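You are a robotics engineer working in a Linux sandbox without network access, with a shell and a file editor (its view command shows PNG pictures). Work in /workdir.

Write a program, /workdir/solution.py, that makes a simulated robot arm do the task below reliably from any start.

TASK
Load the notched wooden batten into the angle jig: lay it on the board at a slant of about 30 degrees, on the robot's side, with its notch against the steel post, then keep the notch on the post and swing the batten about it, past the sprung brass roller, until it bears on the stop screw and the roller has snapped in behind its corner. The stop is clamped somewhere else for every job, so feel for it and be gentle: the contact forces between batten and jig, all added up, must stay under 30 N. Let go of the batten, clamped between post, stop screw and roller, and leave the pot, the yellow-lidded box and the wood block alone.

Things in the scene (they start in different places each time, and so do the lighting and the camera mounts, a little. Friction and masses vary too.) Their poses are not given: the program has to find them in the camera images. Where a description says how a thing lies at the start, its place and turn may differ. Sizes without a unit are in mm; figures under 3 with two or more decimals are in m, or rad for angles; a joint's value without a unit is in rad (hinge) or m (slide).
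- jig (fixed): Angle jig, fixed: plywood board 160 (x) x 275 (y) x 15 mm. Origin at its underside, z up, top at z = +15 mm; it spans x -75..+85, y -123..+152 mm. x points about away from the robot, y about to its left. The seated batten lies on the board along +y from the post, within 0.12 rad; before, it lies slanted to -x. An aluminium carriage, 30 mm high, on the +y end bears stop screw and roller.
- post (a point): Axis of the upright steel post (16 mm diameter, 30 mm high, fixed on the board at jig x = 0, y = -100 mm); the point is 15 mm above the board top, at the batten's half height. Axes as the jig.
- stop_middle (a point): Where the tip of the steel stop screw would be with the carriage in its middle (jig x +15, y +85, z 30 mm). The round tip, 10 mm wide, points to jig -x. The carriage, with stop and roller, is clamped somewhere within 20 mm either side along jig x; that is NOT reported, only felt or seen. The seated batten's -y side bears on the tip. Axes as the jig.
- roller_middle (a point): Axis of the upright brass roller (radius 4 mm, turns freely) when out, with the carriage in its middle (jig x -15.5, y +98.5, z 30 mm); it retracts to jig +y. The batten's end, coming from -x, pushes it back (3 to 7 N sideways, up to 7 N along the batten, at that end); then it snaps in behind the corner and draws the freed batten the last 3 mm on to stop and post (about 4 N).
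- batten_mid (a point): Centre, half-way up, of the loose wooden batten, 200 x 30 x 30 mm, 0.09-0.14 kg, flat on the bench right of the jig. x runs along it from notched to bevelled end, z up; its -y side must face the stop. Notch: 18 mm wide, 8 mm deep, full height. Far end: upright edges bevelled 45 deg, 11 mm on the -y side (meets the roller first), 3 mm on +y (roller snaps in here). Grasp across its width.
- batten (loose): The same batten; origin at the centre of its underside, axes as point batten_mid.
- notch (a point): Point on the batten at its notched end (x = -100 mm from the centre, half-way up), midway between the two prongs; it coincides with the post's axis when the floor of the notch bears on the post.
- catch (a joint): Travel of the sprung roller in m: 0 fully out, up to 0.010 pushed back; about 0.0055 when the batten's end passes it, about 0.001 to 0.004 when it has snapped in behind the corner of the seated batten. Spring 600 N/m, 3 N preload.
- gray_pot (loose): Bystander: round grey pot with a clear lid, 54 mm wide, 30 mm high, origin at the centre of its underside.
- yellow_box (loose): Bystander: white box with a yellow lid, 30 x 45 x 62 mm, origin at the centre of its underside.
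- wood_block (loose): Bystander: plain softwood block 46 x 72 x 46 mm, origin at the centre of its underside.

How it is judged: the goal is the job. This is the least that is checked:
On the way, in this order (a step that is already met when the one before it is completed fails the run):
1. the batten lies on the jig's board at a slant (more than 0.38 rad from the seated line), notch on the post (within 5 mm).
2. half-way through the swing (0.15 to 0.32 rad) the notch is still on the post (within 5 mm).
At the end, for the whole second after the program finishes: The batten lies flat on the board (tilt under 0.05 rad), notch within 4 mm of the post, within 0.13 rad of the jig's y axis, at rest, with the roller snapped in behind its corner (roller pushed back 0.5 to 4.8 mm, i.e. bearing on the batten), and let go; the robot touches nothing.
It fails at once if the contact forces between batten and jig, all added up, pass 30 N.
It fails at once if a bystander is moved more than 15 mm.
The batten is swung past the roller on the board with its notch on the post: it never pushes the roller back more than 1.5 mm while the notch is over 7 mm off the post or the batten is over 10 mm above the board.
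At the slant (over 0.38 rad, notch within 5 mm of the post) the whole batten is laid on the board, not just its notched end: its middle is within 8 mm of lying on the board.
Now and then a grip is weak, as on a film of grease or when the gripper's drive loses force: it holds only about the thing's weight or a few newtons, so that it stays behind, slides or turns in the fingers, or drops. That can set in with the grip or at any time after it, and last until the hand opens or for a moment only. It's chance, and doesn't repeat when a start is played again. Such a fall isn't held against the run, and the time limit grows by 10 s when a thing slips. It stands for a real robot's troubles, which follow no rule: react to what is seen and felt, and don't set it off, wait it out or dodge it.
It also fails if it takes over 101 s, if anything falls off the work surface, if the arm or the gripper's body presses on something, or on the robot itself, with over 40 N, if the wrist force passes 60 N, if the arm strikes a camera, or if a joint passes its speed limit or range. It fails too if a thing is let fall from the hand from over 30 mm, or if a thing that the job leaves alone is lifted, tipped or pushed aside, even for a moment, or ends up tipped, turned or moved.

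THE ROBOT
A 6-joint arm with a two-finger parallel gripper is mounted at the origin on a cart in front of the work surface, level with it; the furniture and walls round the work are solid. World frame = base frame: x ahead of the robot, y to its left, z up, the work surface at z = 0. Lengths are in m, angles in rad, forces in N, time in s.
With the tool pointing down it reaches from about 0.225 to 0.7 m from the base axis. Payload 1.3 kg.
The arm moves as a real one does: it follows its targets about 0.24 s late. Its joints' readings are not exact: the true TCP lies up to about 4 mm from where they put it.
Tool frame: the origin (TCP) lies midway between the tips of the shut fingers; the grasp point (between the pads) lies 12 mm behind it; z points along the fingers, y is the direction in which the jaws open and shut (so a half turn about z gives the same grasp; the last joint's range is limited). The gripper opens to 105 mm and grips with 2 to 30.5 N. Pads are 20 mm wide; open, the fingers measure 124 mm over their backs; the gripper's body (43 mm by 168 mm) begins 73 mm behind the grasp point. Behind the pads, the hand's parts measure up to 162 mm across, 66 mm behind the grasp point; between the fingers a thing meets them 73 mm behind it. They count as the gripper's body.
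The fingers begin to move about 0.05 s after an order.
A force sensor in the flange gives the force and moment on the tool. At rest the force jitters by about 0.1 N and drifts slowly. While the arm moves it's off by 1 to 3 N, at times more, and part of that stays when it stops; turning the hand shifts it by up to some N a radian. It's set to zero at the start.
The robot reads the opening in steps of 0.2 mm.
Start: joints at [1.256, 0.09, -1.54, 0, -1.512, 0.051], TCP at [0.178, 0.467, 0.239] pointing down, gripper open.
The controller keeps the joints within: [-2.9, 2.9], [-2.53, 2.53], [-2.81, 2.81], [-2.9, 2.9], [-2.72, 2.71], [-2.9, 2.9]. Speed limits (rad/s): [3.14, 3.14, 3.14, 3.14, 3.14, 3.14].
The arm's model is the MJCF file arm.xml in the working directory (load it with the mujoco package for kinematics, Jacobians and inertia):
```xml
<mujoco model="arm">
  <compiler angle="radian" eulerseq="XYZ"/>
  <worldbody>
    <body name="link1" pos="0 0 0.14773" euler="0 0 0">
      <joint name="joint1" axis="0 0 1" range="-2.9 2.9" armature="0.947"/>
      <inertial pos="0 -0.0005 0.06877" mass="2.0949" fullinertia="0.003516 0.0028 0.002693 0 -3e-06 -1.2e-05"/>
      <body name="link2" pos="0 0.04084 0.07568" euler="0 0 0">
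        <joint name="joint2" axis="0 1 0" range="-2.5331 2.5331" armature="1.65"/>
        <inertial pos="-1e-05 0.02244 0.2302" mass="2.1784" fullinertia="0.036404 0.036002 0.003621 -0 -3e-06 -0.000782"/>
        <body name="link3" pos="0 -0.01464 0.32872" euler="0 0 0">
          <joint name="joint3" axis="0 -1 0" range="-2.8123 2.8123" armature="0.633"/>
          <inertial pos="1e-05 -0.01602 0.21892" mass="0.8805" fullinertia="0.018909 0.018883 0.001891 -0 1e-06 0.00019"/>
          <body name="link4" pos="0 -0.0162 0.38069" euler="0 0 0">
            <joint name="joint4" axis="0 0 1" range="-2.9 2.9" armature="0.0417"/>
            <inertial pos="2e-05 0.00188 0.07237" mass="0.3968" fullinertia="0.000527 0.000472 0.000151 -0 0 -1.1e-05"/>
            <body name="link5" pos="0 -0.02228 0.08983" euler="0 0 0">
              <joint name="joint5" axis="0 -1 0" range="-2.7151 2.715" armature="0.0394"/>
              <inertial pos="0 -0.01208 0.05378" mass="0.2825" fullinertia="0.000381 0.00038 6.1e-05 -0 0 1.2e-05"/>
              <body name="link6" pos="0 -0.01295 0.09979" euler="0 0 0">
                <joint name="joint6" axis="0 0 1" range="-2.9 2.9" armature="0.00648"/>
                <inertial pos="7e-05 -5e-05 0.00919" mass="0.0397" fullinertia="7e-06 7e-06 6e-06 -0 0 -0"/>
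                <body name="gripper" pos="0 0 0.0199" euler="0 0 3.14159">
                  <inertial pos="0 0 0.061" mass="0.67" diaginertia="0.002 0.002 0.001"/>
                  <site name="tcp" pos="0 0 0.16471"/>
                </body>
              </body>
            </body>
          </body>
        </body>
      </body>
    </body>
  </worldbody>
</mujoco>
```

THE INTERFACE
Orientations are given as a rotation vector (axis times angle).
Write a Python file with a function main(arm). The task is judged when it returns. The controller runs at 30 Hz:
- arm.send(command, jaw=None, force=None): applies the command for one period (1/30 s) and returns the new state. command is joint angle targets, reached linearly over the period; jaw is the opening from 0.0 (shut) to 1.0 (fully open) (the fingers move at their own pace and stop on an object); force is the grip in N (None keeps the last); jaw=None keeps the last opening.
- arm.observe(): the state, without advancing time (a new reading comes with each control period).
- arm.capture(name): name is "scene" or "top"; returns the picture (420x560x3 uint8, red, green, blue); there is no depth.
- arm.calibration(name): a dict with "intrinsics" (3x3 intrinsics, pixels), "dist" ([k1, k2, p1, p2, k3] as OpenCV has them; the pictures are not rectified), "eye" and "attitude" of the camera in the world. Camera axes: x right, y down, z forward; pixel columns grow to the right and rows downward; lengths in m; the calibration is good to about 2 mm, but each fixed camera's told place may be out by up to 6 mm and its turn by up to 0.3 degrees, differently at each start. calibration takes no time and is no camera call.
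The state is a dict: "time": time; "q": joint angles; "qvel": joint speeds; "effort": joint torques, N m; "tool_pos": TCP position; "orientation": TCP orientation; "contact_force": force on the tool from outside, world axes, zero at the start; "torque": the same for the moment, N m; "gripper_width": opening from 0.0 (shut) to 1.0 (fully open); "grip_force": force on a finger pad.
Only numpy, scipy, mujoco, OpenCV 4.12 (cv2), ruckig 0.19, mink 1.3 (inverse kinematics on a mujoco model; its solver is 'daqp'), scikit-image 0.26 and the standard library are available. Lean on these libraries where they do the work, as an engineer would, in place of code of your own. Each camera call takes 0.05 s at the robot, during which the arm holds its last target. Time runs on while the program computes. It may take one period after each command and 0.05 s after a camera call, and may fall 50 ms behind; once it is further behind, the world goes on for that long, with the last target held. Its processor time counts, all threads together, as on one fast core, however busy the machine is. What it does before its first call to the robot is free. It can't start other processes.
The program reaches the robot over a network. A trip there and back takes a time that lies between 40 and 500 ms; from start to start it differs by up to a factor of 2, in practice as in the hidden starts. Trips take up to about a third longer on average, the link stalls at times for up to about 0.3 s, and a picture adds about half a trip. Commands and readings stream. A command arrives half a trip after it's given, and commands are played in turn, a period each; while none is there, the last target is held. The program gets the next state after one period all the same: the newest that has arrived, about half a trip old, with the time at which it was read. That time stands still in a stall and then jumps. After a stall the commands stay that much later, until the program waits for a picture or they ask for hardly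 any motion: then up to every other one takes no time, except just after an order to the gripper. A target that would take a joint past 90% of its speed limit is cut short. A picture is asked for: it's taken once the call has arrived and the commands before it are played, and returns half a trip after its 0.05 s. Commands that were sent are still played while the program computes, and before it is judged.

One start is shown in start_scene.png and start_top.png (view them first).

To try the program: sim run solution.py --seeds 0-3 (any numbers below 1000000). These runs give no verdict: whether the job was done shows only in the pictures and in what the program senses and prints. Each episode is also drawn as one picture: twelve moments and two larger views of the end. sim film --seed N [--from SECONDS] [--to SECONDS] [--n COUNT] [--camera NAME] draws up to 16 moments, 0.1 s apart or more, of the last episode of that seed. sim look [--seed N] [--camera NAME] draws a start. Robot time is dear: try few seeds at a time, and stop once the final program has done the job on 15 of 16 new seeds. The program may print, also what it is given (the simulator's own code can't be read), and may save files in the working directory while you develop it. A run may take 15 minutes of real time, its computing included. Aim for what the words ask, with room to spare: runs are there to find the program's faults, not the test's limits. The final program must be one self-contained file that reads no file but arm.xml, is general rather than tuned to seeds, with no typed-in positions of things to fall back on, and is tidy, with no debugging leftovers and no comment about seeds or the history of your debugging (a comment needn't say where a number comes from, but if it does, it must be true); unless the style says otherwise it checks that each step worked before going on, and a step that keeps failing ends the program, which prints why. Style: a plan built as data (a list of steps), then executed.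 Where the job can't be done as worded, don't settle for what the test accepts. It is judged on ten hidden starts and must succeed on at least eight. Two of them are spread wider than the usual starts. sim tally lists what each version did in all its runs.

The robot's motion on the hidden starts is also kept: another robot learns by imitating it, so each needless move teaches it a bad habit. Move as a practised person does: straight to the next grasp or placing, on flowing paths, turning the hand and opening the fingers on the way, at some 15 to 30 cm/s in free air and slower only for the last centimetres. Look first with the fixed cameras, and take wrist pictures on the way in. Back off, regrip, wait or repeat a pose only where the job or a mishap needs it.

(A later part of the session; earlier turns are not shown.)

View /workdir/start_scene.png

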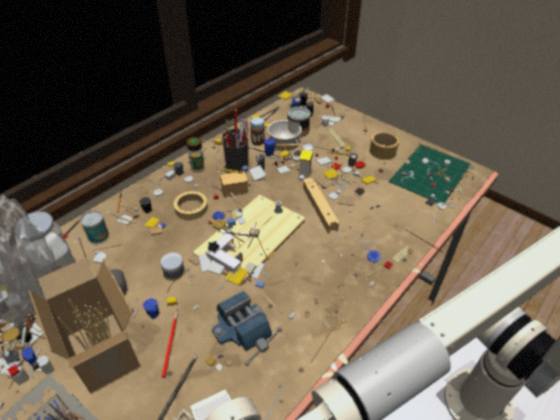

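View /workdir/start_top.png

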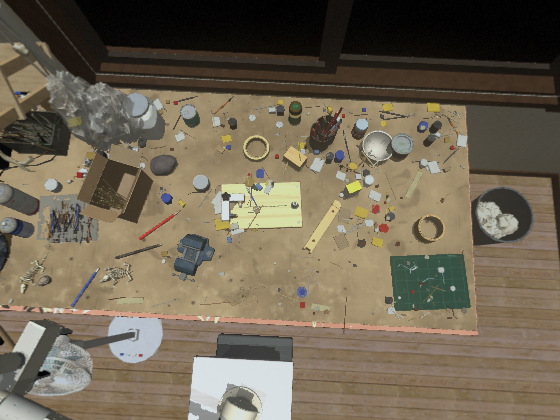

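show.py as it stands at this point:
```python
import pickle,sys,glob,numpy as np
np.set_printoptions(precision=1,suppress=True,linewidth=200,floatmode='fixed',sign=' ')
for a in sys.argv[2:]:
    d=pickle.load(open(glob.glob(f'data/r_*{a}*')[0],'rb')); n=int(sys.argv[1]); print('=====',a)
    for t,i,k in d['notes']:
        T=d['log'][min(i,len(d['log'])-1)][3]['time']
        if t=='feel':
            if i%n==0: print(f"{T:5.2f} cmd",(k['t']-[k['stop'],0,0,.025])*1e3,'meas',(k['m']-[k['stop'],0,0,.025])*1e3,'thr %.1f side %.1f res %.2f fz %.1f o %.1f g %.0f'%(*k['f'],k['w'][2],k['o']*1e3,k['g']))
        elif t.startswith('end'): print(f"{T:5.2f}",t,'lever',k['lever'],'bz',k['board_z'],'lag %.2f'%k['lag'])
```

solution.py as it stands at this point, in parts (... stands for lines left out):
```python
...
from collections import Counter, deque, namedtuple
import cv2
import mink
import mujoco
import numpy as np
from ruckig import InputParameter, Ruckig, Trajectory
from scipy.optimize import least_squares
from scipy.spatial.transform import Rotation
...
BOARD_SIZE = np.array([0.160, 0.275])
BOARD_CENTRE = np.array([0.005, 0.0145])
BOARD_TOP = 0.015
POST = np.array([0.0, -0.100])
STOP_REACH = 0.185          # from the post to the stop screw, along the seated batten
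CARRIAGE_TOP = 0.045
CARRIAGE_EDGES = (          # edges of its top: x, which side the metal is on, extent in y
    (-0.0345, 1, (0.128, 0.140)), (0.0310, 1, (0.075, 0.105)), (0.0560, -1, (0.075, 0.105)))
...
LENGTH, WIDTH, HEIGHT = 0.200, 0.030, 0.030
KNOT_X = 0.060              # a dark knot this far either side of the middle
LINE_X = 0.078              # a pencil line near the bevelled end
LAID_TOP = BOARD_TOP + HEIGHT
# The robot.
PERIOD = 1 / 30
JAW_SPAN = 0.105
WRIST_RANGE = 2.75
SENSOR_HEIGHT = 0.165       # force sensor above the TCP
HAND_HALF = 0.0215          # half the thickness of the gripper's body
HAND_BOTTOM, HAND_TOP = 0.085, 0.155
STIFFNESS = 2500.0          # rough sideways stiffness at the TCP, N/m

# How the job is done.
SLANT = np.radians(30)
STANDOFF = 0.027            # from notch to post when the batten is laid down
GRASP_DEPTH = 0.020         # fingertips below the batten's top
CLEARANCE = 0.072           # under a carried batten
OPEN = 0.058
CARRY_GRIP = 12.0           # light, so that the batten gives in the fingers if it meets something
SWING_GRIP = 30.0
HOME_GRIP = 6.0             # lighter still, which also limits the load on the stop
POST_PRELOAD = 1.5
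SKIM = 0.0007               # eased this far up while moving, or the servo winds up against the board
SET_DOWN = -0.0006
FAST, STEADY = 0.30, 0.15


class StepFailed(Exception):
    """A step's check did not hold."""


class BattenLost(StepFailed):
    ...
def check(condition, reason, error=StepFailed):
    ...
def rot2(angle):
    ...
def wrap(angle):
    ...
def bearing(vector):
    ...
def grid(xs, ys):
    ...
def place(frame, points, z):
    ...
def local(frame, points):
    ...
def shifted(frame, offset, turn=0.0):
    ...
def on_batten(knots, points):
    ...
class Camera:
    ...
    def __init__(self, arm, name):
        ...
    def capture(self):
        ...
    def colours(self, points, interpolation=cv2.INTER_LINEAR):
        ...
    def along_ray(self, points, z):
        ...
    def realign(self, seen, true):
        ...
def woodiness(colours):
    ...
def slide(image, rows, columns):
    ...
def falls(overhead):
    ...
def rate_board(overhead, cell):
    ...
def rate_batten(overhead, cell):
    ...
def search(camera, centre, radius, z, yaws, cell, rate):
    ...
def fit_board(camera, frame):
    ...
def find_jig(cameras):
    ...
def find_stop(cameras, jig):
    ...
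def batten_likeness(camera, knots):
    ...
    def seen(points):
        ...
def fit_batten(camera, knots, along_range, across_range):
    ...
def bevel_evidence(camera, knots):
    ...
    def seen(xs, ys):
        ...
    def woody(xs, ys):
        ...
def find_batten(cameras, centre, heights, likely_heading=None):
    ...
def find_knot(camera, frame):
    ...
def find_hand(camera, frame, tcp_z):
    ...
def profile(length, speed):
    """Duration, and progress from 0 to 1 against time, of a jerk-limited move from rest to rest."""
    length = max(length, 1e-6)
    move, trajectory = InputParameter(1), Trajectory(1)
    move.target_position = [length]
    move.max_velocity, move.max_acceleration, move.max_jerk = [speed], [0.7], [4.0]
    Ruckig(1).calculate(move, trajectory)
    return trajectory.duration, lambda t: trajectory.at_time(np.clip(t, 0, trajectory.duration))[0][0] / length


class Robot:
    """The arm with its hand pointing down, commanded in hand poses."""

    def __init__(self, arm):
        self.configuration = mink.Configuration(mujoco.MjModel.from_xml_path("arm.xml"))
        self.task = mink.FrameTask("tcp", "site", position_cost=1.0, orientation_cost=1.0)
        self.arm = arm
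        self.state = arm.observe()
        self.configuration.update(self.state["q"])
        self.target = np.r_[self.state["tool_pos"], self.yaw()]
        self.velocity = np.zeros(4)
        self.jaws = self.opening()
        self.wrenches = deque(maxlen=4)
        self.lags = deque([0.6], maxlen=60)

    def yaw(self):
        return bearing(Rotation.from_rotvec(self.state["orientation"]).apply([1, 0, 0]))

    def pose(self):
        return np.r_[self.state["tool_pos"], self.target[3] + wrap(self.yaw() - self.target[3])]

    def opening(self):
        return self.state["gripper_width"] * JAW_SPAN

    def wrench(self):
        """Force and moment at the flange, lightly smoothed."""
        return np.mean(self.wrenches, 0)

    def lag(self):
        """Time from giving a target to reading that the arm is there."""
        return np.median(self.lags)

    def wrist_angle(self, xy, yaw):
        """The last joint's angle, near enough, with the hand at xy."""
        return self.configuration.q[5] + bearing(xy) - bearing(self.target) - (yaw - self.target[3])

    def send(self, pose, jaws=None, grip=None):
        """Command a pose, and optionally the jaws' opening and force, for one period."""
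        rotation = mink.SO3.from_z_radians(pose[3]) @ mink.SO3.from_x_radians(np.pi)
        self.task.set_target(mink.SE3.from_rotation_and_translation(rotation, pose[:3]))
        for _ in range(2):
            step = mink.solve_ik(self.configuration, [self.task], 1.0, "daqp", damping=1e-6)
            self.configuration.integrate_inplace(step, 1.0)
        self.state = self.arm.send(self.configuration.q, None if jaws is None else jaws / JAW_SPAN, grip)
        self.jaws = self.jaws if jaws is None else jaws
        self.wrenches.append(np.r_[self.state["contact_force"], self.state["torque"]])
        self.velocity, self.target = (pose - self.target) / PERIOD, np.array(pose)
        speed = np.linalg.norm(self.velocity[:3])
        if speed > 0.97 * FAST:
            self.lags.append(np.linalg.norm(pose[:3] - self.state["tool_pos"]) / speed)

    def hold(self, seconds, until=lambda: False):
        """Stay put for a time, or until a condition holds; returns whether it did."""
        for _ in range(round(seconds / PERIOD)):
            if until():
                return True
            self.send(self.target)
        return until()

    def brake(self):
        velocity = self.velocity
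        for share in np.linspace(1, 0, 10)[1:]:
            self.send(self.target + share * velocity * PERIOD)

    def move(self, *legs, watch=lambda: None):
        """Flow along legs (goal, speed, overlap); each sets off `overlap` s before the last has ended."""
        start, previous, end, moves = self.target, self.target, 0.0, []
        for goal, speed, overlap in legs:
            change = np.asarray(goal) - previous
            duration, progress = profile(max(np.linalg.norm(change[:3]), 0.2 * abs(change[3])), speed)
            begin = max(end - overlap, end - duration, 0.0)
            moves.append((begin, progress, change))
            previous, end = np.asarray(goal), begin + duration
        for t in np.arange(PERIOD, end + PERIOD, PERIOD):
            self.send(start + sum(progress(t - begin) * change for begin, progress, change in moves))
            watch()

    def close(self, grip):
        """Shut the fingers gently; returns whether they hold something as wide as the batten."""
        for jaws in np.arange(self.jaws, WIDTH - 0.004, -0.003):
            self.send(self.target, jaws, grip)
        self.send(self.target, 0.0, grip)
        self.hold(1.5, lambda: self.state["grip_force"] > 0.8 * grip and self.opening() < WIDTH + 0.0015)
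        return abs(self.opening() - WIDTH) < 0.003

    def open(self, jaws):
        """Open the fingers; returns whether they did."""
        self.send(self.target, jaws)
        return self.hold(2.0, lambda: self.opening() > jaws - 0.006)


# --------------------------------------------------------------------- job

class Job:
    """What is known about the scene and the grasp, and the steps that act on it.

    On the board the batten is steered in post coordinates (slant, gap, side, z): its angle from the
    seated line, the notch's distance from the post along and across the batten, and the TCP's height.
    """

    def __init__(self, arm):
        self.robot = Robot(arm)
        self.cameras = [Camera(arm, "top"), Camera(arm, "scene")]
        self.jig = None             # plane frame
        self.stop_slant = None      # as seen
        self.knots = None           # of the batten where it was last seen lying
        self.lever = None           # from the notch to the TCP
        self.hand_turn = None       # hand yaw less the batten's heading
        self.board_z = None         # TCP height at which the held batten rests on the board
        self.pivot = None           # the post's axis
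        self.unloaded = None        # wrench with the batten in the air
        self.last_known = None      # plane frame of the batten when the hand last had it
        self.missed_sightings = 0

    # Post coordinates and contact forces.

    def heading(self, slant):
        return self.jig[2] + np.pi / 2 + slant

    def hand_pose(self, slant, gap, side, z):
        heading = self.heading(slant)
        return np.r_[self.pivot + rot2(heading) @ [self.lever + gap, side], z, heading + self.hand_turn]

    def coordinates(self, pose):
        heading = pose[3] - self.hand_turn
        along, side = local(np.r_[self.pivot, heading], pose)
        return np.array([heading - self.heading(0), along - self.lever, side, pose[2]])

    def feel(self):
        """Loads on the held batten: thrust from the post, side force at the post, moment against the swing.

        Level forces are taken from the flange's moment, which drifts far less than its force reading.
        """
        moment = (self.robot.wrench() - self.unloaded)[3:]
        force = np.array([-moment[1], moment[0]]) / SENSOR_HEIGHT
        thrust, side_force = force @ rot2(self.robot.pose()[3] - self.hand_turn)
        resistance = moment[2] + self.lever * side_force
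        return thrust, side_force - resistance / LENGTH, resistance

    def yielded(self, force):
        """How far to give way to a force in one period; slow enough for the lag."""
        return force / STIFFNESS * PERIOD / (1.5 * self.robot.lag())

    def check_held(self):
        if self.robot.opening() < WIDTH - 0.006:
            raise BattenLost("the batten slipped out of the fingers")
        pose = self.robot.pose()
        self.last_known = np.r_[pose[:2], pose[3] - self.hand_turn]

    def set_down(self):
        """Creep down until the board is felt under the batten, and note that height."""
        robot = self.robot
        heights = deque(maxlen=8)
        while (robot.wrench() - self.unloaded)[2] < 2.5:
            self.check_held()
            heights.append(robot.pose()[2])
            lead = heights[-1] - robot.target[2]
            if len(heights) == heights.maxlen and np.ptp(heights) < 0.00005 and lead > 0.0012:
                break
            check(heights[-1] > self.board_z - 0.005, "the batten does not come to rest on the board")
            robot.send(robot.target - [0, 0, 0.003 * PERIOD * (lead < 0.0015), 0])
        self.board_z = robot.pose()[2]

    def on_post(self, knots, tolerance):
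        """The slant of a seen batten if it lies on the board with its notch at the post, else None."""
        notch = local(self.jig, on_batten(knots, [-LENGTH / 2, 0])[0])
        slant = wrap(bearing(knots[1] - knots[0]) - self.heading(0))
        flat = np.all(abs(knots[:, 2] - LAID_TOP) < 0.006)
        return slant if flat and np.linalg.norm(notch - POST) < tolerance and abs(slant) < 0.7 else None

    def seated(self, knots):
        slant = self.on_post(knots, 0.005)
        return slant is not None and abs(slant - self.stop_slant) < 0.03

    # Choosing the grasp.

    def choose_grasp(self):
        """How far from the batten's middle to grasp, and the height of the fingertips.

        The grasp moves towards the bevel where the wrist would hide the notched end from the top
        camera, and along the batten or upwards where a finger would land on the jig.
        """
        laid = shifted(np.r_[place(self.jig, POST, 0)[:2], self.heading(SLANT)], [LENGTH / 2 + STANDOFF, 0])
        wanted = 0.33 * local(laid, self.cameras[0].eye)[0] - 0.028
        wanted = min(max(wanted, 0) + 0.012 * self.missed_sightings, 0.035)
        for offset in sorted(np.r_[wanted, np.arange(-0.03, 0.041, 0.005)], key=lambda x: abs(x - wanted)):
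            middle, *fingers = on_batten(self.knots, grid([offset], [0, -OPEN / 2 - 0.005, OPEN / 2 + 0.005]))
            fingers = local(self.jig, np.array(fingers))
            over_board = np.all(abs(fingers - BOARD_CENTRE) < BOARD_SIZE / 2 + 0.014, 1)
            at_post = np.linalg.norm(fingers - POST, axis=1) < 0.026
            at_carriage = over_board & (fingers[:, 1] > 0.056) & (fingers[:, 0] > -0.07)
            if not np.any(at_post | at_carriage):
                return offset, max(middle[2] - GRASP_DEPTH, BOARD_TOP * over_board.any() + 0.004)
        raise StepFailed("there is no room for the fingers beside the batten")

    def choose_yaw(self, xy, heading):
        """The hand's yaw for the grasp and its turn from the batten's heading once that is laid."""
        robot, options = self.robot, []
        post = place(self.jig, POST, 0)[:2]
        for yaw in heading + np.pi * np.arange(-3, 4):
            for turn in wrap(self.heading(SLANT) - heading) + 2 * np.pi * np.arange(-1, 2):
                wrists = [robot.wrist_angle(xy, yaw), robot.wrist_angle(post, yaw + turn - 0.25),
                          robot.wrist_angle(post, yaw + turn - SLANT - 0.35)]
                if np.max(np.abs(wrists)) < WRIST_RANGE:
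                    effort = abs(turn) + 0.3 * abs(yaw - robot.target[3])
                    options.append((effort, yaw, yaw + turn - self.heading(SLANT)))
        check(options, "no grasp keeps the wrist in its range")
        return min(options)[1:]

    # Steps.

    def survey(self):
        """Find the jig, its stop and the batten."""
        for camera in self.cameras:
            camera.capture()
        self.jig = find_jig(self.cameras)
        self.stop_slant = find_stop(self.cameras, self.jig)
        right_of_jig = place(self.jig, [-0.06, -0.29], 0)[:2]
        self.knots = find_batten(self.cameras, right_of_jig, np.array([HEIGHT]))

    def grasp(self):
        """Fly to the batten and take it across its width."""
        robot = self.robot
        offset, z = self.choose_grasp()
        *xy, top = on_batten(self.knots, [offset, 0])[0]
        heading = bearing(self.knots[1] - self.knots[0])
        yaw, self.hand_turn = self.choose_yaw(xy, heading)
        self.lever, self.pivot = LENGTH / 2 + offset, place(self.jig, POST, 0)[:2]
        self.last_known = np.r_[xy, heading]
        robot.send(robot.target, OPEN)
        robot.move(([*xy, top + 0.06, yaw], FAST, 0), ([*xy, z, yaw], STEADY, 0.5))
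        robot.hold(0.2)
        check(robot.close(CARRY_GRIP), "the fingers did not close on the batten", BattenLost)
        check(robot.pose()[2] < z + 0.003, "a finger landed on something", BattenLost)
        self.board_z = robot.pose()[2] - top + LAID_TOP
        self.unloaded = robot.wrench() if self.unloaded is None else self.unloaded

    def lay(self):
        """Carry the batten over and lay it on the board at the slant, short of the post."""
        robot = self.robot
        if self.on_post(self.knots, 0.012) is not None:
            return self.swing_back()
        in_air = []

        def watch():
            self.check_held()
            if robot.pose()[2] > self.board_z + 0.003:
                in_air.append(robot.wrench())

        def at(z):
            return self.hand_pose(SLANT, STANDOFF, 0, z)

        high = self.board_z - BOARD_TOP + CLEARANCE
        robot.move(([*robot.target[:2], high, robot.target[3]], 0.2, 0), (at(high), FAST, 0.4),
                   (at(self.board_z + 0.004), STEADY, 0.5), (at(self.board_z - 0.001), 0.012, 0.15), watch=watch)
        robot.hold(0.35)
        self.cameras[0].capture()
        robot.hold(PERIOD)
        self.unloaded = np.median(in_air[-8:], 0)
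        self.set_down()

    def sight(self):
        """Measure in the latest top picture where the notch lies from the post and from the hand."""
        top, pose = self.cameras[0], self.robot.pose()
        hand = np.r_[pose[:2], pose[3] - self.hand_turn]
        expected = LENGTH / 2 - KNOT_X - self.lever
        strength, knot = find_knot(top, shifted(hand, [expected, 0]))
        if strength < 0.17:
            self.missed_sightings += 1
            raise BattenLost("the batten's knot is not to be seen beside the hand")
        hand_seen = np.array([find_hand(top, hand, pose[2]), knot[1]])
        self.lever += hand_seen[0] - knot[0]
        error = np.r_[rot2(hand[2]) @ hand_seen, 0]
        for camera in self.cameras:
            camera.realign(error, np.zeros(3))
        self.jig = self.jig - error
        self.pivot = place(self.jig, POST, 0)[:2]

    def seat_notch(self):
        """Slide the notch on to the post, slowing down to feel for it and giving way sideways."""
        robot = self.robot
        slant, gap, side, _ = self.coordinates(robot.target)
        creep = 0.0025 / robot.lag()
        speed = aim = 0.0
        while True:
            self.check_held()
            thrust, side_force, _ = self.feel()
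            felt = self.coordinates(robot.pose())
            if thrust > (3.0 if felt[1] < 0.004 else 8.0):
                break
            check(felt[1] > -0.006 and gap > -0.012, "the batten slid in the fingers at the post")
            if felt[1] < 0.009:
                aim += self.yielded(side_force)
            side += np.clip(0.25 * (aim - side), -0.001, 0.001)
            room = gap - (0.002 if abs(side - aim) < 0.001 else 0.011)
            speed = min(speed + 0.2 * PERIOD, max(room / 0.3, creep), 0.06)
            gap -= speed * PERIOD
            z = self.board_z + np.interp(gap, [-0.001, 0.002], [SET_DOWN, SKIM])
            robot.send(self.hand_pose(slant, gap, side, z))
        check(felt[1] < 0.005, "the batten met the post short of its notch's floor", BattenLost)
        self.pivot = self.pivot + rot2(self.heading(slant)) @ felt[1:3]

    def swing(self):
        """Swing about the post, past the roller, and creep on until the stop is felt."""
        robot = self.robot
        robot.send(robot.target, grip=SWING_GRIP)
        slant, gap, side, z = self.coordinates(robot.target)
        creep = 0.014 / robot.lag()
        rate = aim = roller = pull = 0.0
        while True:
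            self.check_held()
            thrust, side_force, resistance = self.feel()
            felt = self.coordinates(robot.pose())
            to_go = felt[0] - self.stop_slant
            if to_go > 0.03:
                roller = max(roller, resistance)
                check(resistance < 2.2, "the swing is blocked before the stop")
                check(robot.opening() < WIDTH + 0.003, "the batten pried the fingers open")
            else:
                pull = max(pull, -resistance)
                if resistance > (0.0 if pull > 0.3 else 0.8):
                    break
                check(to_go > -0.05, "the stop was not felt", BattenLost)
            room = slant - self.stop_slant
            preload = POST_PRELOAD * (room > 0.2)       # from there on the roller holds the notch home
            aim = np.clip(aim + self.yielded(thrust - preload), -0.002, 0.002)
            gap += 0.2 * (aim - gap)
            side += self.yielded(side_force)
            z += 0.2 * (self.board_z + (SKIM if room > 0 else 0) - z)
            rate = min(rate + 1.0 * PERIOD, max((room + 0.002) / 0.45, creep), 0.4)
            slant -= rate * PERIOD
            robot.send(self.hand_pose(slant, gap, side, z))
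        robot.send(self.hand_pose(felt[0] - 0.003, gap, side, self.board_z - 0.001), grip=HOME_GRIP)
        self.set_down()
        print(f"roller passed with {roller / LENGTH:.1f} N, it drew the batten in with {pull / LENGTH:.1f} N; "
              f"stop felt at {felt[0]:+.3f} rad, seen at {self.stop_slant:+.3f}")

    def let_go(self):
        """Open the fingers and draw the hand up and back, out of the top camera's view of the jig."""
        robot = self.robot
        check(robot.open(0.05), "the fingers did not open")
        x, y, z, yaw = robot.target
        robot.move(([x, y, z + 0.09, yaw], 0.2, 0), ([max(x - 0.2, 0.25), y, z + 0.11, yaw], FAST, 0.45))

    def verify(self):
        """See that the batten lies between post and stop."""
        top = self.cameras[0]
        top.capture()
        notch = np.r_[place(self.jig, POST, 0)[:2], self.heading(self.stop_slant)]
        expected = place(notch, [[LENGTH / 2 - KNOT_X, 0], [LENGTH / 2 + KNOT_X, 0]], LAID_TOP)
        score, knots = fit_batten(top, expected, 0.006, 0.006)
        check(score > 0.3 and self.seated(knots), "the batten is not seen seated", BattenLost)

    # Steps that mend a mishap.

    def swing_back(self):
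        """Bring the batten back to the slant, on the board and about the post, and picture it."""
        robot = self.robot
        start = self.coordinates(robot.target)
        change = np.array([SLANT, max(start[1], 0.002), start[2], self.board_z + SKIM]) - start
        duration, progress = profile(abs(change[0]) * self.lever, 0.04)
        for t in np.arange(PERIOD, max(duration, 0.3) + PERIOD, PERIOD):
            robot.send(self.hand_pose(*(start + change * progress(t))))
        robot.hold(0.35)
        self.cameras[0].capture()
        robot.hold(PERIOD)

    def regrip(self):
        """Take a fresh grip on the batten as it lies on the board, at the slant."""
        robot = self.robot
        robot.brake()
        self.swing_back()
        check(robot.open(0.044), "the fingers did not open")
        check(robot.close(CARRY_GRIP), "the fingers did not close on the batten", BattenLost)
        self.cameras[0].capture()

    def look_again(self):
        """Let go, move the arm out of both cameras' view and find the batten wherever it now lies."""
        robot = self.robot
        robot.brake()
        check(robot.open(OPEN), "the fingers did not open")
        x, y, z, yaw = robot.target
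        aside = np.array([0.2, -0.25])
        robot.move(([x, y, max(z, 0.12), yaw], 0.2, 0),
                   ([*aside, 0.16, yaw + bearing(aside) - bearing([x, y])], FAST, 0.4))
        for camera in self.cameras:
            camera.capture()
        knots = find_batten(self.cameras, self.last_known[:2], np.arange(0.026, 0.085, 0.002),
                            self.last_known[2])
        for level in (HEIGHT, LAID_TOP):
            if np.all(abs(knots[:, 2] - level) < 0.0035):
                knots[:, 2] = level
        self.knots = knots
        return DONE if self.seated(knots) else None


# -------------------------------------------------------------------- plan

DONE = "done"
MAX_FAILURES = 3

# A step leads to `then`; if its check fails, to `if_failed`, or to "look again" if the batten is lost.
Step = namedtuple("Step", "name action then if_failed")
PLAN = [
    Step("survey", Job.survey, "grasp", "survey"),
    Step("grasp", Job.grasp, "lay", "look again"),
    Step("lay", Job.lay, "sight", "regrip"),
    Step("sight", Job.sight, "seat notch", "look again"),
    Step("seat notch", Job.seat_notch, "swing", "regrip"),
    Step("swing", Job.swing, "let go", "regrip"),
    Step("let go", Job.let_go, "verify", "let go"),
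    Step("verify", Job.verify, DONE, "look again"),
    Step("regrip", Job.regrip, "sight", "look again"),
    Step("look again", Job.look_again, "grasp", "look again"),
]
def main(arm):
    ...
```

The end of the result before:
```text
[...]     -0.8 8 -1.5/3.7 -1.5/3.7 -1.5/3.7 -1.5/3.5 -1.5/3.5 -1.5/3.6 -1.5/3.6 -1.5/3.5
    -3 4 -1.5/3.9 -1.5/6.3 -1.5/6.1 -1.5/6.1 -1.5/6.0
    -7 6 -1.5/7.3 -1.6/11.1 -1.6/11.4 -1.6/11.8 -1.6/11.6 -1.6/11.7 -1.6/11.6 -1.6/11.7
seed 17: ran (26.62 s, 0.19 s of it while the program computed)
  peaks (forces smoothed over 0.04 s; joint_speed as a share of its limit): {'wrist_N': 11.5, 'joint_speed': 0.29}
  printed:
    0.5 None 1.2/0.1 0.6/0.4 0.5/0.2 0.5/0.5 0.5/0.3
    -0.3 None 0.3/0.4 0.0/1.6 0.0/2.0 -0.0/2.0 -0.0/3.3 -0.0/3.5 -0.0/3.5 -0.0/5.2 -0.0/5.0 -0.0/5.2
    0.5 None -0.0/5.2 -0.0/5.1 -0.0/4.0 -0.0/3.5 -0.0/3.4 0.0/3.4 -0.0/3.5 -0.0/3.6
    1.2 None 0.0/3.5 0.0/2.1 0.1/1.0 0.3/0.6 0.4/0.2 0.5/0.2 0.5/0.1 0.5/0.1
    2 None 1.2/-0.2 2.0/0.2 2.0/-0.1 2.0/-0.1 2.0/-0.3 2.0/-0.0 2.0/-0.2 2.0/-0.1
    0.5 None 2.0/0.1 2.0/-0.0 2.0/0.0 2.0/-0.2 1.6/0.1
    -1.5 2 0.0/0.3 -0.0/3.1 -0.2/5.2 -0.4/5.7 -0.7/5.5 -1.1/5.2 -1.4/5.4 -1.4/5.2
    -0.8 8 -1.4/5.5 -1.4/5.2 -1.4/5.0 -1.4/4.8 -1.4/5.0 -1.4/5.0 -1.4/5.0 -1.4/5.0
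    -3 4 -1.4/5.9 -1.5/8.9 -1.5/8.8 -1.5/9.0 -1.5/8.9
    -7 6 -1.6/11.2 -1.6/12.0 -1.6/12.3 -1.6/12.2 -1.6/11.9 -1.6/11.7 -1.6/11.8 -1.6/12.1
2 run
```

```bash
cd /workdir; python - <<'E'
s=open('solution.py').read()
def rep(a,b):
    global s
    assert s.count(a)==1,a
    s=s.replace(a,b)
def between(a,b,new):
    global s
    i=s.index(a); j=s.index(b,i); s=s[:i]+new+s[j:]
between("CARRY_GRIP =","FAST, STEADY","""CARRY_GRIP = 10.0           # light, so that the batten gives in the fingers if it meets something
SWING_GRIP = 30.0
POST_PRELOAD = 1.5
SKIM = 0.001                # a moving batten is eased up this far, or the arm's servo leans on the board
""")
rep("STIFFNESS = 2500.0 ","STIFFNESS = 2000.0 ")
between("    def set_down(self)","    def on_post(self",'''    def skimming(self):
        """The TCP height for the next period of a move over the board; it yields to the board's push."""
        robot = self.robot
        touching = robot.pose()[2] < self.board_z + 0.0004
        push = max((robot.wrench() - self.unloaded)[2] - 1.0, 0) * touching
        wanted = self.board_z + SKIM + min(0.001 * push, 0.003)
        return robot.target[2] + (wanted - robot.target[2]) * PERIOD / 0.3

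    def lower(self):
        """Lower the held batten until the board is felt under it; returns whether it was."""
        robot = self.robot
        for _ in range(round(3.0 / PERIOD)):
            self.check_held()
            z, push = robot.pose()[2], (robot.wrench() - self.unloaded)[2]
            if push > (2.5 if z < self.board_z + 0.0005 else 5.0):
                self.board_z = z
                return True
            if z < self.board_z - 0.004:
                break
            robot.send(robot.target - [0, 0, 0.008 * PERIOD * (z - robot.target[2] < 0.002), 0])
        return False

''')
between("    def lay(self)","    def sight(self",'''    def carry(self):
        """Carry the batten over, bring it down to the board at the slant, short of the post, and picture it."""
        robot = self.robot
        if self.on_post(self.knots, 0.012) is not None:
            return self.swing_back()
        in_air = []

        def watch():
            self.check_held()
            in_air.append(robot.wrench())

        def at(z):
            return self.hand_pose(SLANT, STANDOFF, 0, z)

        high = self.board_z - BOARD_TOP + CLEARANCE
        robot.move(([*robot.target[:2], high, robot.target[3]], 0.2, 0), (at(high), FAST, 0.4),
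                   (at(self.board_z + 0.006), STEADY, 0.5), (at(self.board_z + SKIM), 0.025, 0.15), watch=watch)
        robot.hold(0.3)
        self.picture_in_hand()
        early = (robot.wrench() - np.median(in_air[-8:], 0))[2] > 3.0
        self.unloaded = np.median(in_air[-8:], 0) if early else robot.wrench()
        self.board_z = robot.pose()[2] if early else self.board_z

''')
rep('''    def on_post(self''','''    def picture_in_hand(self):
        self.cameras[0].capture()
        self.robot.hold(PERIOD)
        self.check_held()

    def on_post(self''')
rep('''            z = self.board_z + np.interp(gap, [-0.001, 0.002], [SET_DOWN, SKIM])
            robot.send(self.hand_pose(slant, gap, side, z))
''','''            robot.send(self.hand_pose(slant, gap, side, self.skimming()))
''')
rep('''        self.pivot = self.pivot + rot2(self.heading(slant)) @ felt[1:3]
''','''        self.pivot = self.pivot + rot2(self.heading(slant)) @ felt[1:3]

    def lay_down(self):
        """Lay the batten on the board with its notch on the post."""
        slant, _, side, z = self.coordinates(self.robot.target)
        self.robot.send(self.hand_pose(slant, -POST_PRELOAD / STIFFNESS, side, z))
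        check(self.lower(), "the batten does not come to rest on the board")
''')
rep("slant, gap, side, z = self.coordinates(robot.target)","slant, gap, side, _ = self.coordinates(robot.target)")
rep('''            z += 0.2 * (self.board_z + (SKIM if room > 0 else 0) - z)
''','')
rep('''            robot.send(self.hand_pose(slant, gap, side, z))
        robot.send(self.hand_pose(felt[0] - 0.003, gap, side, self.board_z - 0.001), grip=HOME_GRIP)
        self.set_down()
''','''            robot.send(self.hand_pose(slant, gap, side, self.skimming()))
        robot.send(self.hand_pose(felt[0], gap, side, robot.target[2]), grip=CARRY_GRIP)
''')
rep('''        """Open the fingers and draw the hand up and back, out of the top camera's view of the jig."""
        robot = self.robot
''','''        """Rest the batten on the board, open, and draw the hand back out of the top camera's view."""
        robot = self.robot
        if robot.jaws < WIDTH:
            self.lower()
''')
rep('''        robot.hold(0.35)
        self.cameras[0].capture()
        robot.hold(PERIOD)

    def regrip''','''        robot.hold(0.3)
        self.picture_in_hand()

    def regrip''')
rep('''BattenLost)
        self.cameras[0].capture()
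''','''BattenLost)
        self.board_z = robot.pose()[2]
        self.picture_in_hand()
''')
rep('''Job.grasp, "lay",''','''Job.grasp, "carry",''')
rep('''Step("lay", Job.lay, "sight", "regrip"),''','''Step("carry", Job.carry, "sight", "look again"),''')
rep('''Job.seat_notch, "swing", "regrip"),
''','''Job.seat_notch, "lay down", "regrip"),
    Step("lay down", Job.lay_down, "swing", "regrip"),
''')
open('solution.py','w').write(s)
E
cat solution.py devlog.py > dev.py; sim run dev.py --seeds 6-9 | grep -v drawn | tee out.txt; python show.py 4 $(grep -o '[0-9]\{4\}\.[0-9]*\.pkl' out.txt | sed -n '2p;3p')
```

```text
seed 6: ran (20.74 s, 0.24 s of it while the program computed)
  peaks (forces smoothed over 0.04 s; joint_speed as a share of its limit): {'wrist_N': 12.15, 'joint_speed': 0.34}
  printed:
    roller passed with 5.7 N, it drew the batten in with 4.1 N; stop felt at -0.120 rad, seen at -0.108
    the batten is seated
    log data/r_1799218335.559.pkl
seed 7: ran (18.87 s, 0.26 s of it while the program computed)
  peaks (forces smoothed over 0.04 s; joint_speed as a share of its limit): {'wrist_N': 11.0, 'joint_speed': 0.29}
  printed:
    roller passed with 4.0 N, it drew the batten in with 2.2 N; stop felt at +0.037 rad, seen at +0.035
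    the batten is seated
    log data/r_1799218334.690.pkl
seed 8: ran (20.53 s, 0.25 s of it while the program computed)
  peaks (forces smoothed over 0.04 s; joint_speed as a share of its limit): {'wrist_N': 9.18, 'joint_speed': 0.36}
  printed:
    roller passed with 5.5 N, it drew the batten in with 4.2 N; stop felt at -0.086 rad, seen at -0.084
    the batten is seated
    log data/r_1799218336.747.pkl
seed 9: ran (19.07 s, 0.23 s of it while the program computed)
  peaks (forces smoothed over 0.04 s; joint_speed as a share of its limit): {'wrist_N': 9.32, 'joint_speed': 0.42}
  printed:
    roller passed with 5.4 N, it drew the batten in with 4.2 N; stop felt at -0.074 rad, seen at -0.051
    the batten is seated
    log data/r_1799218336.155.pkl
4 run
===== 8334.690.pkl
 0.60 end survey lever None bz None lag 0.60
 5.53 end grasp lever 0.1 bz 0.0256898605056461 lag 0.45
 8.07 cmd [ 488.5   27.0    0.0    1.7] meas [ 483.9   25.3    0.2   14.8] thr 0.5 side 0.1 res -0.00 fz -0.8 o 29.9 g 10
 8.20 cmd [ 488.5   27.0    0.0    1.7] meas [ 486.6   26.1    0.0    8.2] thr 0.5 side 0.1 res 0.00 fz -1.5 o 29.9 g 10
 8.33 cmd [ 488.5   27.0    0.0    1.7] meas [487.8  26.6  -0.0   4.0] thr 0.4 side 0.1 res 0.01 fz -1.7 o 29.9 g 10
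 8.68 cmd [ 488.5   27.0    0.0    1.7] meas [488.5  26.9  -0.1   1.9] thr 0.4 side 0.1 res 0.01 fz -1.7 o 29.9 g 10
 8.68 end carry lever 0.1 bz 0.0256898605056461 lag 0.45
 8.68 end sight lever 0.10193306572379254 bz 0.0256898605056461 lag 0.45
 8.81 cmd [ 488.5   27.3    0.2    1.7] meas [ 488.5   29.4    0.4    1.8] thr -0.0 side 0.0 res 0.00 fz 0.2 o 29.9 g 10
 8.94 cmd [ 488.5   21.5    0.1    1.7] meas [ 488.9   29.5    0.5    1.6] thr -0.0 side -0.0 res 0.00 fz 0.4 o 29.9 g 10
 9.07 cmd [ 488.5   14.3    0.0    1.7] meas [ 491.5   29.5    0.8    0.3] thr 0.1 side -0.0 res -0.01 fz 0.6 o 29.9 g 10
 9.21 cmd [ 488.5    9.7    0.0    1.8] meas [ 491.6   25.0    0.5    0.2] thr 0.2 side -0.0 res -0.01 fz 0.9 o 29.9 g 10
 9.34 cmd [ 488.5    6.8    0.0    1.7] meas [ 489.7   18.2    0.4    0.6] thr -0.0 side 0.0 res -0.01 fz -0.6 o 29.9 g 10
 9.47 cmd [ 488.5    5.0    0.0    1.7] meas [ 488.7   12.5    0.3    1.2] thr 0.0 side 0.0 res -0.01 fz -0.1 o 29.9 g 10
 9.61 cmd [ 488.5    3.9    0.0    1.7] meas [ 488.4    8.7    0.2    1.4] thr 0.0 side 0.0 res -0.01 fz -0.0 o 29.9 g 10
 9.73 cmd [ 488.5    3.1    0.0    1.7] meas [ 488.4    6.2    0.1    1.6] thr 0.0 side 0.0 res -0.01 fz 0.4 o 29.9 g 10
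 9.87 cmd [ 488.5    2.4    0.0    1.7] meas [ 488.5    4.7    0.1    1.6] thr 0.0 side 0.0 res -0.01 fz -0.0 o 29.9 g 10
10.01 cmd [ 488.5    1.6    0.0    1.7] meas [ 488.5    3.6    0.0    1.7] thr 0.0 side 0.0 res -0.00 fz 0.3 o 29.9 g 10
10.13 cmd [ 488.5    0.9    0.0    1.7] meas [ 488.6    2.8    0.0    1.7] thr 0.1 side 0.0 res -0.01 fz 0.1 o 29.9 g 10
10.28 cmd [ 488.5    0.1    0.0    1.7] meas [ 488.6    2.0    0.0    1.7] thr 0.0 side 0.0 res -0.01 fz -0.0 o 29.9 g 10
10.41 cmd [488.5  -0.6   0.0   1.7] meas [ 488.5    1.2    0.0    1.7] thr 0.1 side 0.0 res -0.01 fz -0.0 o 29.9 g 10
10.54 cmd [488.5  -1.4   0.0   1.7] meas [ 488.5    0.5    0.0    1.7] thr 0.1 side 0.0 res -0.01 fz 0.0 o 29.9 g 10
10.68 cmd [488.5  -2.1   0.0   1.7] meas [488.5  -0.3   0.0   1.7] thr 0.1 side 0.0 res -0.01 fz 0.3 o 29.9 g 10
10.80 cmd [488.5  -2.9   0.0   1.7] meas [489.0  -0.4   0.0   1.5] thr 1.9 side -0.1 res -0.02 fz 0.7 o 29.9 g 10
10.91 end seat notch lever 0.10193306572379254 bz 0.0256898605056461 lag 0.45
10.94 cmd [488.5  -0.8  -0.0   1.7] meas [489.0  -0.0   0.1   1.3] thr 4.0 side 0.1 res -0.00 fz 1.6 o 29.9 g 10
11.06 cmd [488.5  -0.8  -0.0   0.6] meas [489.0  -0.1   0.3   1.0] thr 6.2 side 0.5 res -0.00 fz 2.0 o 29.9 g 10
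11.21 cmd [488.5  -0.8  -0.0  -0.4] meas [489.0  -0.1   0.4   0.9] thr 6.7 side 0.6 res -0.00 fz 2.1 o 29.9 g 10
11.33 cmd [488.5  -0.8  -0.0  -1.2] meas [489.0  -0.1   0.4   0.9] thr 6.7 side 0.6 res -0.00 fz 2.4 o 29.9 g 10
11.37 cmd [488.5  -0.8  -0.0  -1.2] meas [488.9  -0.1   0.4   0.9] thr 7.0 side 0.8 res -0.00 fz 2.3 o 29.9 g 10
11.37 cmd [488.5  -0.8  -0.0  -1.2] meas [488.9  -0.1   0.4   0.9] thr 7.1 side 0.9 res -0.00 fz 2.3 o 29.9 g 10
11.68 end lay down lever 0.10193306572379254 bz 0.025473580651408454 lag 0.45
11.74 cmd [487.4  -0.6  -0.0  -0.6] meas [488.1  -0.1   0.1   0.5] thr 8.9 side 1.3 res 0.12 fz 5.2 o 29.9 g 10
11.88 cmd [ 471.8    0.2    0.2    1.3] meas [488.1  -0.1   0.0   0.4] thr 9.7 side 1.6 res 0.16 fz 6.0 o 29.9 g 30
11.93 cmd [ 438.5    1.0    0.3    2.5] meas [488.1  -0.1   0.0   0.4] thr 10.1 side 1.5 res 0.18 fz 6.5 o 29.9 g 30
12.14 cmd [ 388.5    1.6    0.4    3.2] meas [483.3  -0.1   0.2   0.4] thr 8.3 side -0.0 res 0.11 fz 4.0 o 29.9 g 30
12.28 cmd [ 335.1    1.8    0.4    3.0] meas [464.5  -0.1   1.3   0.6] thr 3.9 side -0.8 res 0.01 fz -0.1 o 29.9 g 30
12.41 cmd [ 281.8    1.9    0.3    2.4] meas [431.3  -0.0   1.2   2.0] thr 2.4 side -0.5 res 0.01 fz -0.8 o 29.9 g 30
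12.54 cmd [ 228.5    2.0    0.3    2.1] meas [ 382.8    0.1    1.0    3.0] thr 1.3 side 0.2 res 0.01 fz -0.2 o 29.9 g 30
12.68 cmd [ 175.1    2.0    0.3    1.8] meas [ 331.9    0.1    0.8    3.1] thr 0.9 side 0.2 res 0.01 fz -0.4 o 29.9 g 30
12.80 cmd [ 128.2    2.0    0.3    1.7] meas [ 279.4    0.1    0.6    2.8] thr 0.7 side 0.2 res -0.00 fz 0.3 o 29.9 g 30
12.93 cmd [ 93.7   2.0   0.3   1.6] meas [ 229.7    0.1    0.4    2.5] thr 0.6 side 0.1 res -0.00 fz 0.4 o 29.9 g 30
13.07 cmd [ 68.3   2.0   0.3   1.6] meas [ 174.9    0.2    0.3    2.3] thr 0.5 side 0.1 res 0.01 fz 0.3 o 29.9 g 30
13.21 cmd [ 49.7   2.0   0.3   1.5] meas [ 130.8    0.2    0.1    2.1] thr 0.5 side 0.1 res -0.01 fz 0.4 o 29.9 g 30
13.34 cmd [ 36.0   2.0   0.3   1.5] meas [ 100.3    0.2    1.3    1.4] thr -0.2 side -0.5 res 0.80 fz 1.9 o 29.9 g 30
13.47 cmd [ 25.9   2.0   0.3   1.5] meas [ 70.3   0.2   0.8   1.5] thr -2.2 side -0.5 res 0.23 fz -0.7 o 29.9 g 30
13.61 cmd [ 18.5   1.8   0.3   1.5] meas [ 50.5   0.3   0.3   1.6] thr -3.7 side 0.3 res 0.13 fz -0.2 o 29.9 g 30
13.74 cmd [ 13.1   1.5   0.3   1.5] meas [ 36.9   0.4   0.1   1.8] thr -5.6 side -0.1 res 0.13 fz -0.5 o 29.9 g 30
13.87 cmd [ 8.8  1.1  0.3  1.5] meas [26.3  0.3 -0.0  1.8] thr -6.1 side -0.3 res 0.13 fz -0.4 o 29.9 g 30
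14.01 cmd [ 4.7  0.6  0.2  1.5] meas [18.7  0.3 -0.0  1.8] thr -5.7 side -0.2 res 0.13 fz -0.6 o 29.9 g 30
14.14 cmd [ 0.5  0.0  0.2  1.5] meas [12.9  0.3 -0.2  1.8] thr -5.4 side -0.2 res 0.05 fz -0.6 o 29.9 g 30
14.28 cmd [-3.7 -0.5  0.2  1.5] meas [ 7.0  0.4 -0.8  2.2] thr -6.0 side -0.4 res -0.32 fz -1.0 o 29.9 g 30
14.39 cmd [-7.9 -1.1  0.1  1.5] meas [ 4.7  0.4 -1.1  2.3] thr -5.8 side -0.2 res -0.29 fz -0.6 o 29.9 g 30
14.54 cmd [-12.1  -1.6   0.1   1.5] meas [ 2.3  0.4 -0.8  2.2] thr -5.3 side -0.1 res -0.01 fz 0.6 o 29.9 g 30
14.60 end swing lever 0.10193306572379254 bz 0.025473580651408454 lag 0.45
14.68 cmd [ 1.7 -1.7  0.1  0.9] meas [-0.0  0.4 -0.4  2.0] thr -5.0 side 0.1 res 0.24 fz 1.4 o 29.9 g 30
14.81 cmd [ 1.7 -1.7  0.1 -0.1] meas [-3.3  0.3 -0.0  1.7] thr -4.3 side 0.3 res 0.45 fz 2.2 o 29.9 g 10
14.94 cmd [ 1.7 -1.7  0.1 -0.4] meas [-2.9  0.3 -0.1  1.6] thr -3.5 side 0.1 res 0.49 fz 2.2 o 29.9 g 10
15.07 cmd [ 1.7 -1.7  0.1 -0.7] meas [-0.3  0.2 -0.5  1.5] thr -1.6 side 1.1 res 0.30 fz 1.6 o 29.9 g 10
15.21 cmd [ 1.7 -1.7  0.1 -0.7] meas [ 1.7  0.2 -0.9  1.4] thr 1.2 side 2.3 res 0.50 fz 2.9 o 29.9 g 10
15.32 cmd [ 1.7 -1.7  0.1 -0.9] meas [ 2.3  0.2 -1.0  1.3] thr 2.9 side 2.7 res 0.60 fz 5.0 o 29.9 g 10
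15.47 cmd [ 1.7 -1.7  0.1 -0.9] meas [ 2.4  0.2 -1.0  1.2] thr 2.7 side 2.9 res 0.61 fz 5.6 o 29.9 g 10
15.60 cmd [ 1.7 -1.7  0.1 -0.9] meas [ 1.7 -0.5 -2.3  0.9] thr 0.3 side 0.3 res 0.06 fz 1.8 o 44.5 g 0
15.74 cmd [ 1.7 -1.7  0.1  0.7] meas [ 1.2 -1.2 -1.7  0.3] thr -0.1 side -0.1 res -0.00 fz 0.9 o 49.7 g 0
17.33 end let go lever 0.10193306572379254 bz 0.026277756819150237 lag 0.45
17.33 end verify lever 0.10193306572379254 bz 0.026277756819150237 lag 0.45
===== 8336.747.pkl
 0.69 end survey lever None bz None lag 0.60
 5.72 end grasp lever 0.1 bz 0.025537388457376853 lag 0.57
 8.56 cmd [607.4  27.0  -0.0   2.1] meas [ 584.3   21.5    2.6   31.7] thr -0.1 side -0.8 res 0.15 fz -1.3 o 29.9 g 10
 8.69 cmd [607.4  27.0  -0.0   1.5] meas [ 599.4   25.0    1.2   16.5] thr -0.1 side -0.8 res 0.17 fz -1.1 o 29.9 g 10
 8.82 cmd [607.4  27.0  -0.0   1.5] meas [ 604.5   26.1    0.5    8.6] thr -0.1 side -0.8 res 0.17 fz -1.3 o 29.9 g 10
 9.21 cmd [607.4  27.0  -0.0   1.5] meas [ 606.3   26.5    0.1    4.4] thr -0.2 side -0.8 res 0.16 fz -1.7 o 29.9 g 10
 9.24 end carry lever 0.1 bz 0.025537388457376853 lag 0.57
 9.24 end sight lever 0.10366090902818999 bz 0.025537388457376853 lag 0.57
 9.34 cmd [607.4  18.7  -1.1   1.5] meas [607.4  19.9  -2.6   1.8] thr -0.0 side -0.0 res 0.01 fz 0.5 o 29.9 g 10
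 9.47 cmd [607.4  13.9  -0.3   1.5] meas [607.5  19.9  -2.6   1.6] thr -0.0 side 0.0 res 0.00 fz 0.6 o 29.9 g 10
 9.61 cmd [607.4   9.4  -0.1   1.5] meas [608.9  20.1  -2.6   1.5] thr 0.0 side -0.0 res 0.00 fz 0.5 o 29.9 g 10
 9.73 cmd [607.4   6.6  -0.0   1.5] meas [610.6  18.9  -0.9   0.2] thr 0.7 side -0.1 res -0.02 fz 2.3 o 29.9 g 10
 9.88 cmd [607.4   4.9  -0.0   2.3] meas [609.1  14.0  -0.1   0.2] thr -0.0 side -0.1 res -0.01 fz 2.1 o 29.9 g 10
10.00 cmd [607.4   3.8  -0.0   2.2] meas [ 607.9   10.2    0.4    0.4] thr -0.0 side 0.0 res -0.00 fz 0.6 o 29.9 g 10
10.14 cmd [607.4   3.1  -0.0   1.9] meas [ 607.4    7.1    0.3    1.1] thr -0.0 side 0.0 res -0.01 fz 0.3 o 29.9 g 10
10.27 cmd [ 607.4    2.5    0.0    1.8] meas [ 607.3    5.1    0.1    1.8] thr -0.0 side 0.1 res -0.01 fz 0.6 o 29.9 g 10
10.41 cmd [ 607.4    1.9    0.0    1.7] meas [ 607.4    3.9    0.1    1.9] thr -0.0 side 0.0 res -0.00 fz 0.6 o 29.9 g 10
10.54 cmd [ 607.4    1.4    0.0    1.6] meas [ 607.4    3.2    0.0    1.8] thr 0.0 side 0.0 res -0.01 fz 0.4 o 29.9 g 10
10.67 cmd [ 607.4    0.8    0.0    1.6] meas [ 607.5    2.5    0.0    1.7] thr 0.0 side 0.0 res -0.00 fz 0.7 o 29.9 g 10
10.81 cmd [ 607.4    0.2    0.0    1.6] meas [ 607.4    1.9    0.0    1.7] thr 0.0 side 0.0 res -0.01 fz 0.5 o 29.9 g 10
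10.95 cmd [607.4  -0.4   0.0   1.6] meas [607.4   1.3  -0.0   1.6] thr 0.0 side 0.0 res -0.01 fz 0.6 o 29.9 g 10
11.02 cmd [607.4  -1.0   0.0   1.6] meas [607.4   0.8  -0.0   1.6] thr 0.0 side 0.0 res -0.00 fz 0.6 o 29.9 g 10
11.02 cmd [607.4  -1.6   0.0   1.5] meas [607.4   0.8  -0.0   1.6] thr -0.1 side -0.0 res -0.01 fz 0.6 o 29.9 g 10
11.33 cmd [607.4  -2.1   0.0   1.5] meas [607.4  -0.4   0.0   1.6] thr 0.0 side 0.0 res -0.01 fz 0.5 o 29.9 g 10
11.46 cmd [607.4  -2.7   0.0   1.5] meas [607.4  -0.6   0.0   1.6] thr 0.0 side 0.0 res -0.01 fz 0.5 o 29.9 g 10
11.61 cmd [607.4  -3.3   0.0   1.5] meas [607.4  -1.0   0.0   1.6] thr 0.0 side -0.0 res -0.00 fz 0.2 o 29.9 g 10
11.73 cmd [607.4  -3.9   0.0   1.5] meas [607.4  -1.5   0.0   1.6] thr 0.0 side 0.0 res 0.00 fz 0.3 o 29.9 g 10
11.88 cmd [607.4  -4.5   0.0   1.5] meas [607.9  -1.6   0.1   1.4] thr 1.3 side -0.1 res -0.01 fz 0.8 o 29.9 g 10
11.99 cmd [607.4  -5.1   0.0   1.5] meas [608.1  -1.6   0.1   1.2] thr 2.9 side -0.0 res -0.01 fz 1.2 o 29.9 g 10
12.04 end seat notch lever 0.10366090902818999 bz 0.025537388457376853 lag 0.57
12.14 cmd [607.4  -0.8  -0.1   1.0] meas [608.2  -0.0   0.0   0.9] thr 4.9 side 0.0 res -0.01 fz 1.9 o 29.9 g 10
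12.24 end lay down lever 0.10366090902818999 bz 0.025754802967214475 lag 0.57
12.27 cmd [607.4  -0.8  -0.1   0.2] meas [608.3  -0.0   0.1   0.7] thr 6.3 side 0.1 res -0.01 fz 2.6 o 29.9 g 10
12.41 cmd [596.3  -0.1  -0.1   1.4] meas [608.5  -0.1   0.1   0.5] thr 7.5 side 0.0 res -0.01 fz 3.0 o 29.9 g 10
12.54 cmd [567.4   0.4  -0.1   2.5] meas [608.5  -0.1   0.1   0.5] thr 8.5 side 0.2 res -0.00 fz 3.9 o 29.9 g 10
12.68 cmd [520.7   0.9  -0.1   3.0] meas [608.6  -0.1   0.1   0.5] thr 7.7 side -0.1 res -0.01 fz 2.1 o 29.9 g 30
12.81 cmd [467.4   1.4  -0.1   2.9] meas [606.3  -0.1   0.2   0.5] thr 8.2 side -0.6 res -0.00 fz 2.0 o 29.9 g 30
12.93 cmd [414.0   1.8  -0.2   2.7] meas [592.5  -0.0   0.9   0.6] thr 5.3 side -1.1 res -0.01 fz 0.7 o 29.9 g 30
13.07 cmd [360.7   1.9  -0.3   2.4] meas [563.7  -0.0   1.6   1.5] thr 3.2 side -0.3 res 0.01 fz -0.7 o 29.9 g 30
13.21 cmd [307.4   2.0  -0.2   2.1] meas [ 522.4    0.0    1.2    2.5] thr 2.7 side 0.4 res 0.00 fz -0.2 o 29.9 g 30
13.34 cmd [254.0   2.0  -0.2   2.0] meas [ 476.5    0.1    0.8    2.9] thr 2.0 side 0.4 res -0.00 fz -0.1 o 29.9 g 30
13.47 cmd [200.7   2.0  -0.2   1.9] meas [ 421.3    0.1    0.4    3.1] thr 1.6 side 0.4 res -0.01 fz 0.4 o 29.9 g 30
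13.61 cmd [148.9   2.0  -0.1   1.8] meas [ 368.4    0.1    0.1    3.0] thr 1.3 side 0.4 res -0.01 fz 0.7 o 29.9 g 30
13.75 cmd [108.9   2.0  -0.1   1.8] meas [315.3   0.2  -0.0   2.8] thr 1.1 side 0.5 res -0.03 fz 0.5 o 29.9 g 30
13.86 cmd [79.5  2.0 -0.1  1.8] meas [265.3   0.2  -0.2   2.7] thr 1.1 side 0.4 res -0.03 fz 0.9 o 29.9 g 30
14.01 cmd [57.9  2.0 -0.0  1.8] meas [212.1   0.2  -0.3   2.6] thr 1.1 side 0.5 res -0.03 fz 0.9 o 29.9 g 30
14.14 cmd [42.1  2.0 -0.0  1.8] meas [156.4   0.2  -0.4   2.5] thr 1.0 side 0.5 res -0.04 fz 0.4 o 29.9 g 30
14.28 cmd [ 30.4   2.0   0.0   1.8] meas [ 121.0    0.2    0.5    2.1] thr 0.8 side 0.1 res 0.52 fz 1.4 o 29.9 g 30
14.41 cmd [ 21.8   2.0   0.0   1.8] meas [ 85.6   0.2   1.2   1.6] thr 0.0 side 0.1 res 0.75 fz 1.5 o 29.9 g 30
14.54 cmd [ 15.5   2.0   0.1   1.8] meas [ 62.6   0.2   0.2   1.7] thr -1.0 side 1.4 res 0.14 fz -0.1 o 29.9 g 30
14.68 cmd [ 10.9   1.9   0.2   1.8] meas [45.8  0.3 -0.1  1.9] thr -3.3 side 0.7 res 0.11 fz -0.5 o 29.9 g 30
14.75 cmd [ 7.4  1.8  0.2  1.8] meas [35.4  0.3 -0.3  2.0] thr -5.2 side 0.3 res 0.11 fz -0.8 o 29.9 g 30
14.95 cmd [ 4.1  1.4  0.2  1.8] meas [24.6  0.4 -0.4  2.2] thr -6.0 side 0.1 res 0.08 fz -1.4 o 29.9 g 30
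15.08 cmd [ 0.8  1.0  0.2  1.8] meas [12.1  0.4 -1.1  3.0] thr -5.9 side 0.8 res -0.60 fz -1.0 o 29.9 g 30
15.21 cmd [-2.4  0.6  0.4  1.8] meas [ 5.8  0.4 -1.1  3.1] thr -5.6 side 2.3 res -0.82 fz -0.9 o 29.9 g 30
15.34 cmd [-5.7  0.2  0.5  1.8] meas [ 4.1  0.4 -1.1  3.1] thr -5.4 side 2.4 res -0.70 fz 0.1 o 29.9 g 30
15.47 cmd [-9.0 -0.3  0.7  1.8] meas [ 2.9  0.5 -1.0  3.0] thr -5.5 side 1.8 res -0.56 fz 0.9 o 29.9 g 30
15.61 cmd [-12.2  -0.7   0.8   1.8] meas [ 1.7  0.5 -0.9  2.8] thr -5.2 side 1.1 res -0.39 fz 1.6 o 29.9 g 30
15.74 cmd [-15.5  -1.1   0.9   1.8] meas [ 0.2  0.6 -0.7  2.6] thr -4.7 side 0.4 res -0.18 fz 1.7 o 29.9 g 30
15.86 cmd [-18.8  -1.5   0.9   1.8] meas [-2.1  0.6 -0.3  2.5] thr -4.4 side 0.3 res -0.02 fz 2.1 o 29.9 g 30
15.93 end swing lever 0.10366090902818999 bz 0.025754802967214475 lag 0.57
16.01 cmd [-2.4 -1.6  0.9  1.2] meas [-4.6  0.7  0.1  2.2] thr -4.2 side 0.3 res 0.10 fz 2.6 o 29.9 g 30
16.13 cmd [-2.4 -1.6  0.9  0.2] meas [-6.9  0.7  0.5  1.9] thr -3.9 side 0.4 res 0.23 fz 2.8 o 29.9 g 30
16.27 cmd [-2.4 -1.6  0.9 -0.4] meas [-9.5  0.7  0.8  1.7] thr -3.9 side 0.4 res 0.30 fz 2.3 o 29.9 g 10
16.40 cmd [-2.4 -1.6  0.9 -0.9] meas [-10.9   0.6   1.1   1.2] thr -2.9 side 0.3 res 0.19 fz 1.4 o 29.9 g 10
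16.54 cmd [-2.4 -1.6  0.9 -0.9] meas [-6.6  0.2  0.4  1.2] thr -1.3 side 1.1 res 0.00 fz 2.1 o 29.9 g 10
16.67 cmd [-2.4 -1.6  0.9 -1.2] meas [-3.3  0.2 -0.3  1.0] thr 1.5 side 2.0 res 0.09 fz 2.7 o 29.9 g 10
16.81 cmd [-2.4 -1.6  0.9 -1.2] meas [-1.9  0.2 -0.5  0.6] thr 3.1 side 1.8 res 0.14 fz 4.7 o 29.9 g 10
16.92 cmd [-2.4 -1.6  0.9 -1.2] meas [-1.7  0.1 -0.6  0.5] thr 4.7 side 2.0 res 0.16 fz 6.8 o 29.9 g 10
17.07 cmd [-2.4 -1.6  0.9 -1.2] meas [-2.1 -1.4 -0.1 -0.4] thr 1.3 side 0.7 res -0.01 fz 3.2 o 42.1 g 0
17.21 cmd [-2.4 -1.6  0.9 -0.5] meas [-3.1 -1.9  0.6 -0.9] thr -0.0 side 0.3 res -0.06 fz 1.9 o 49.4 g 0
18.84 end let go lever 0.10366090902818999 bz 0.02599479307347967 lag 0.57
18.84 end verify lever 0.10366090902818999 bz 0.02599479307347967 lag 0.57
```

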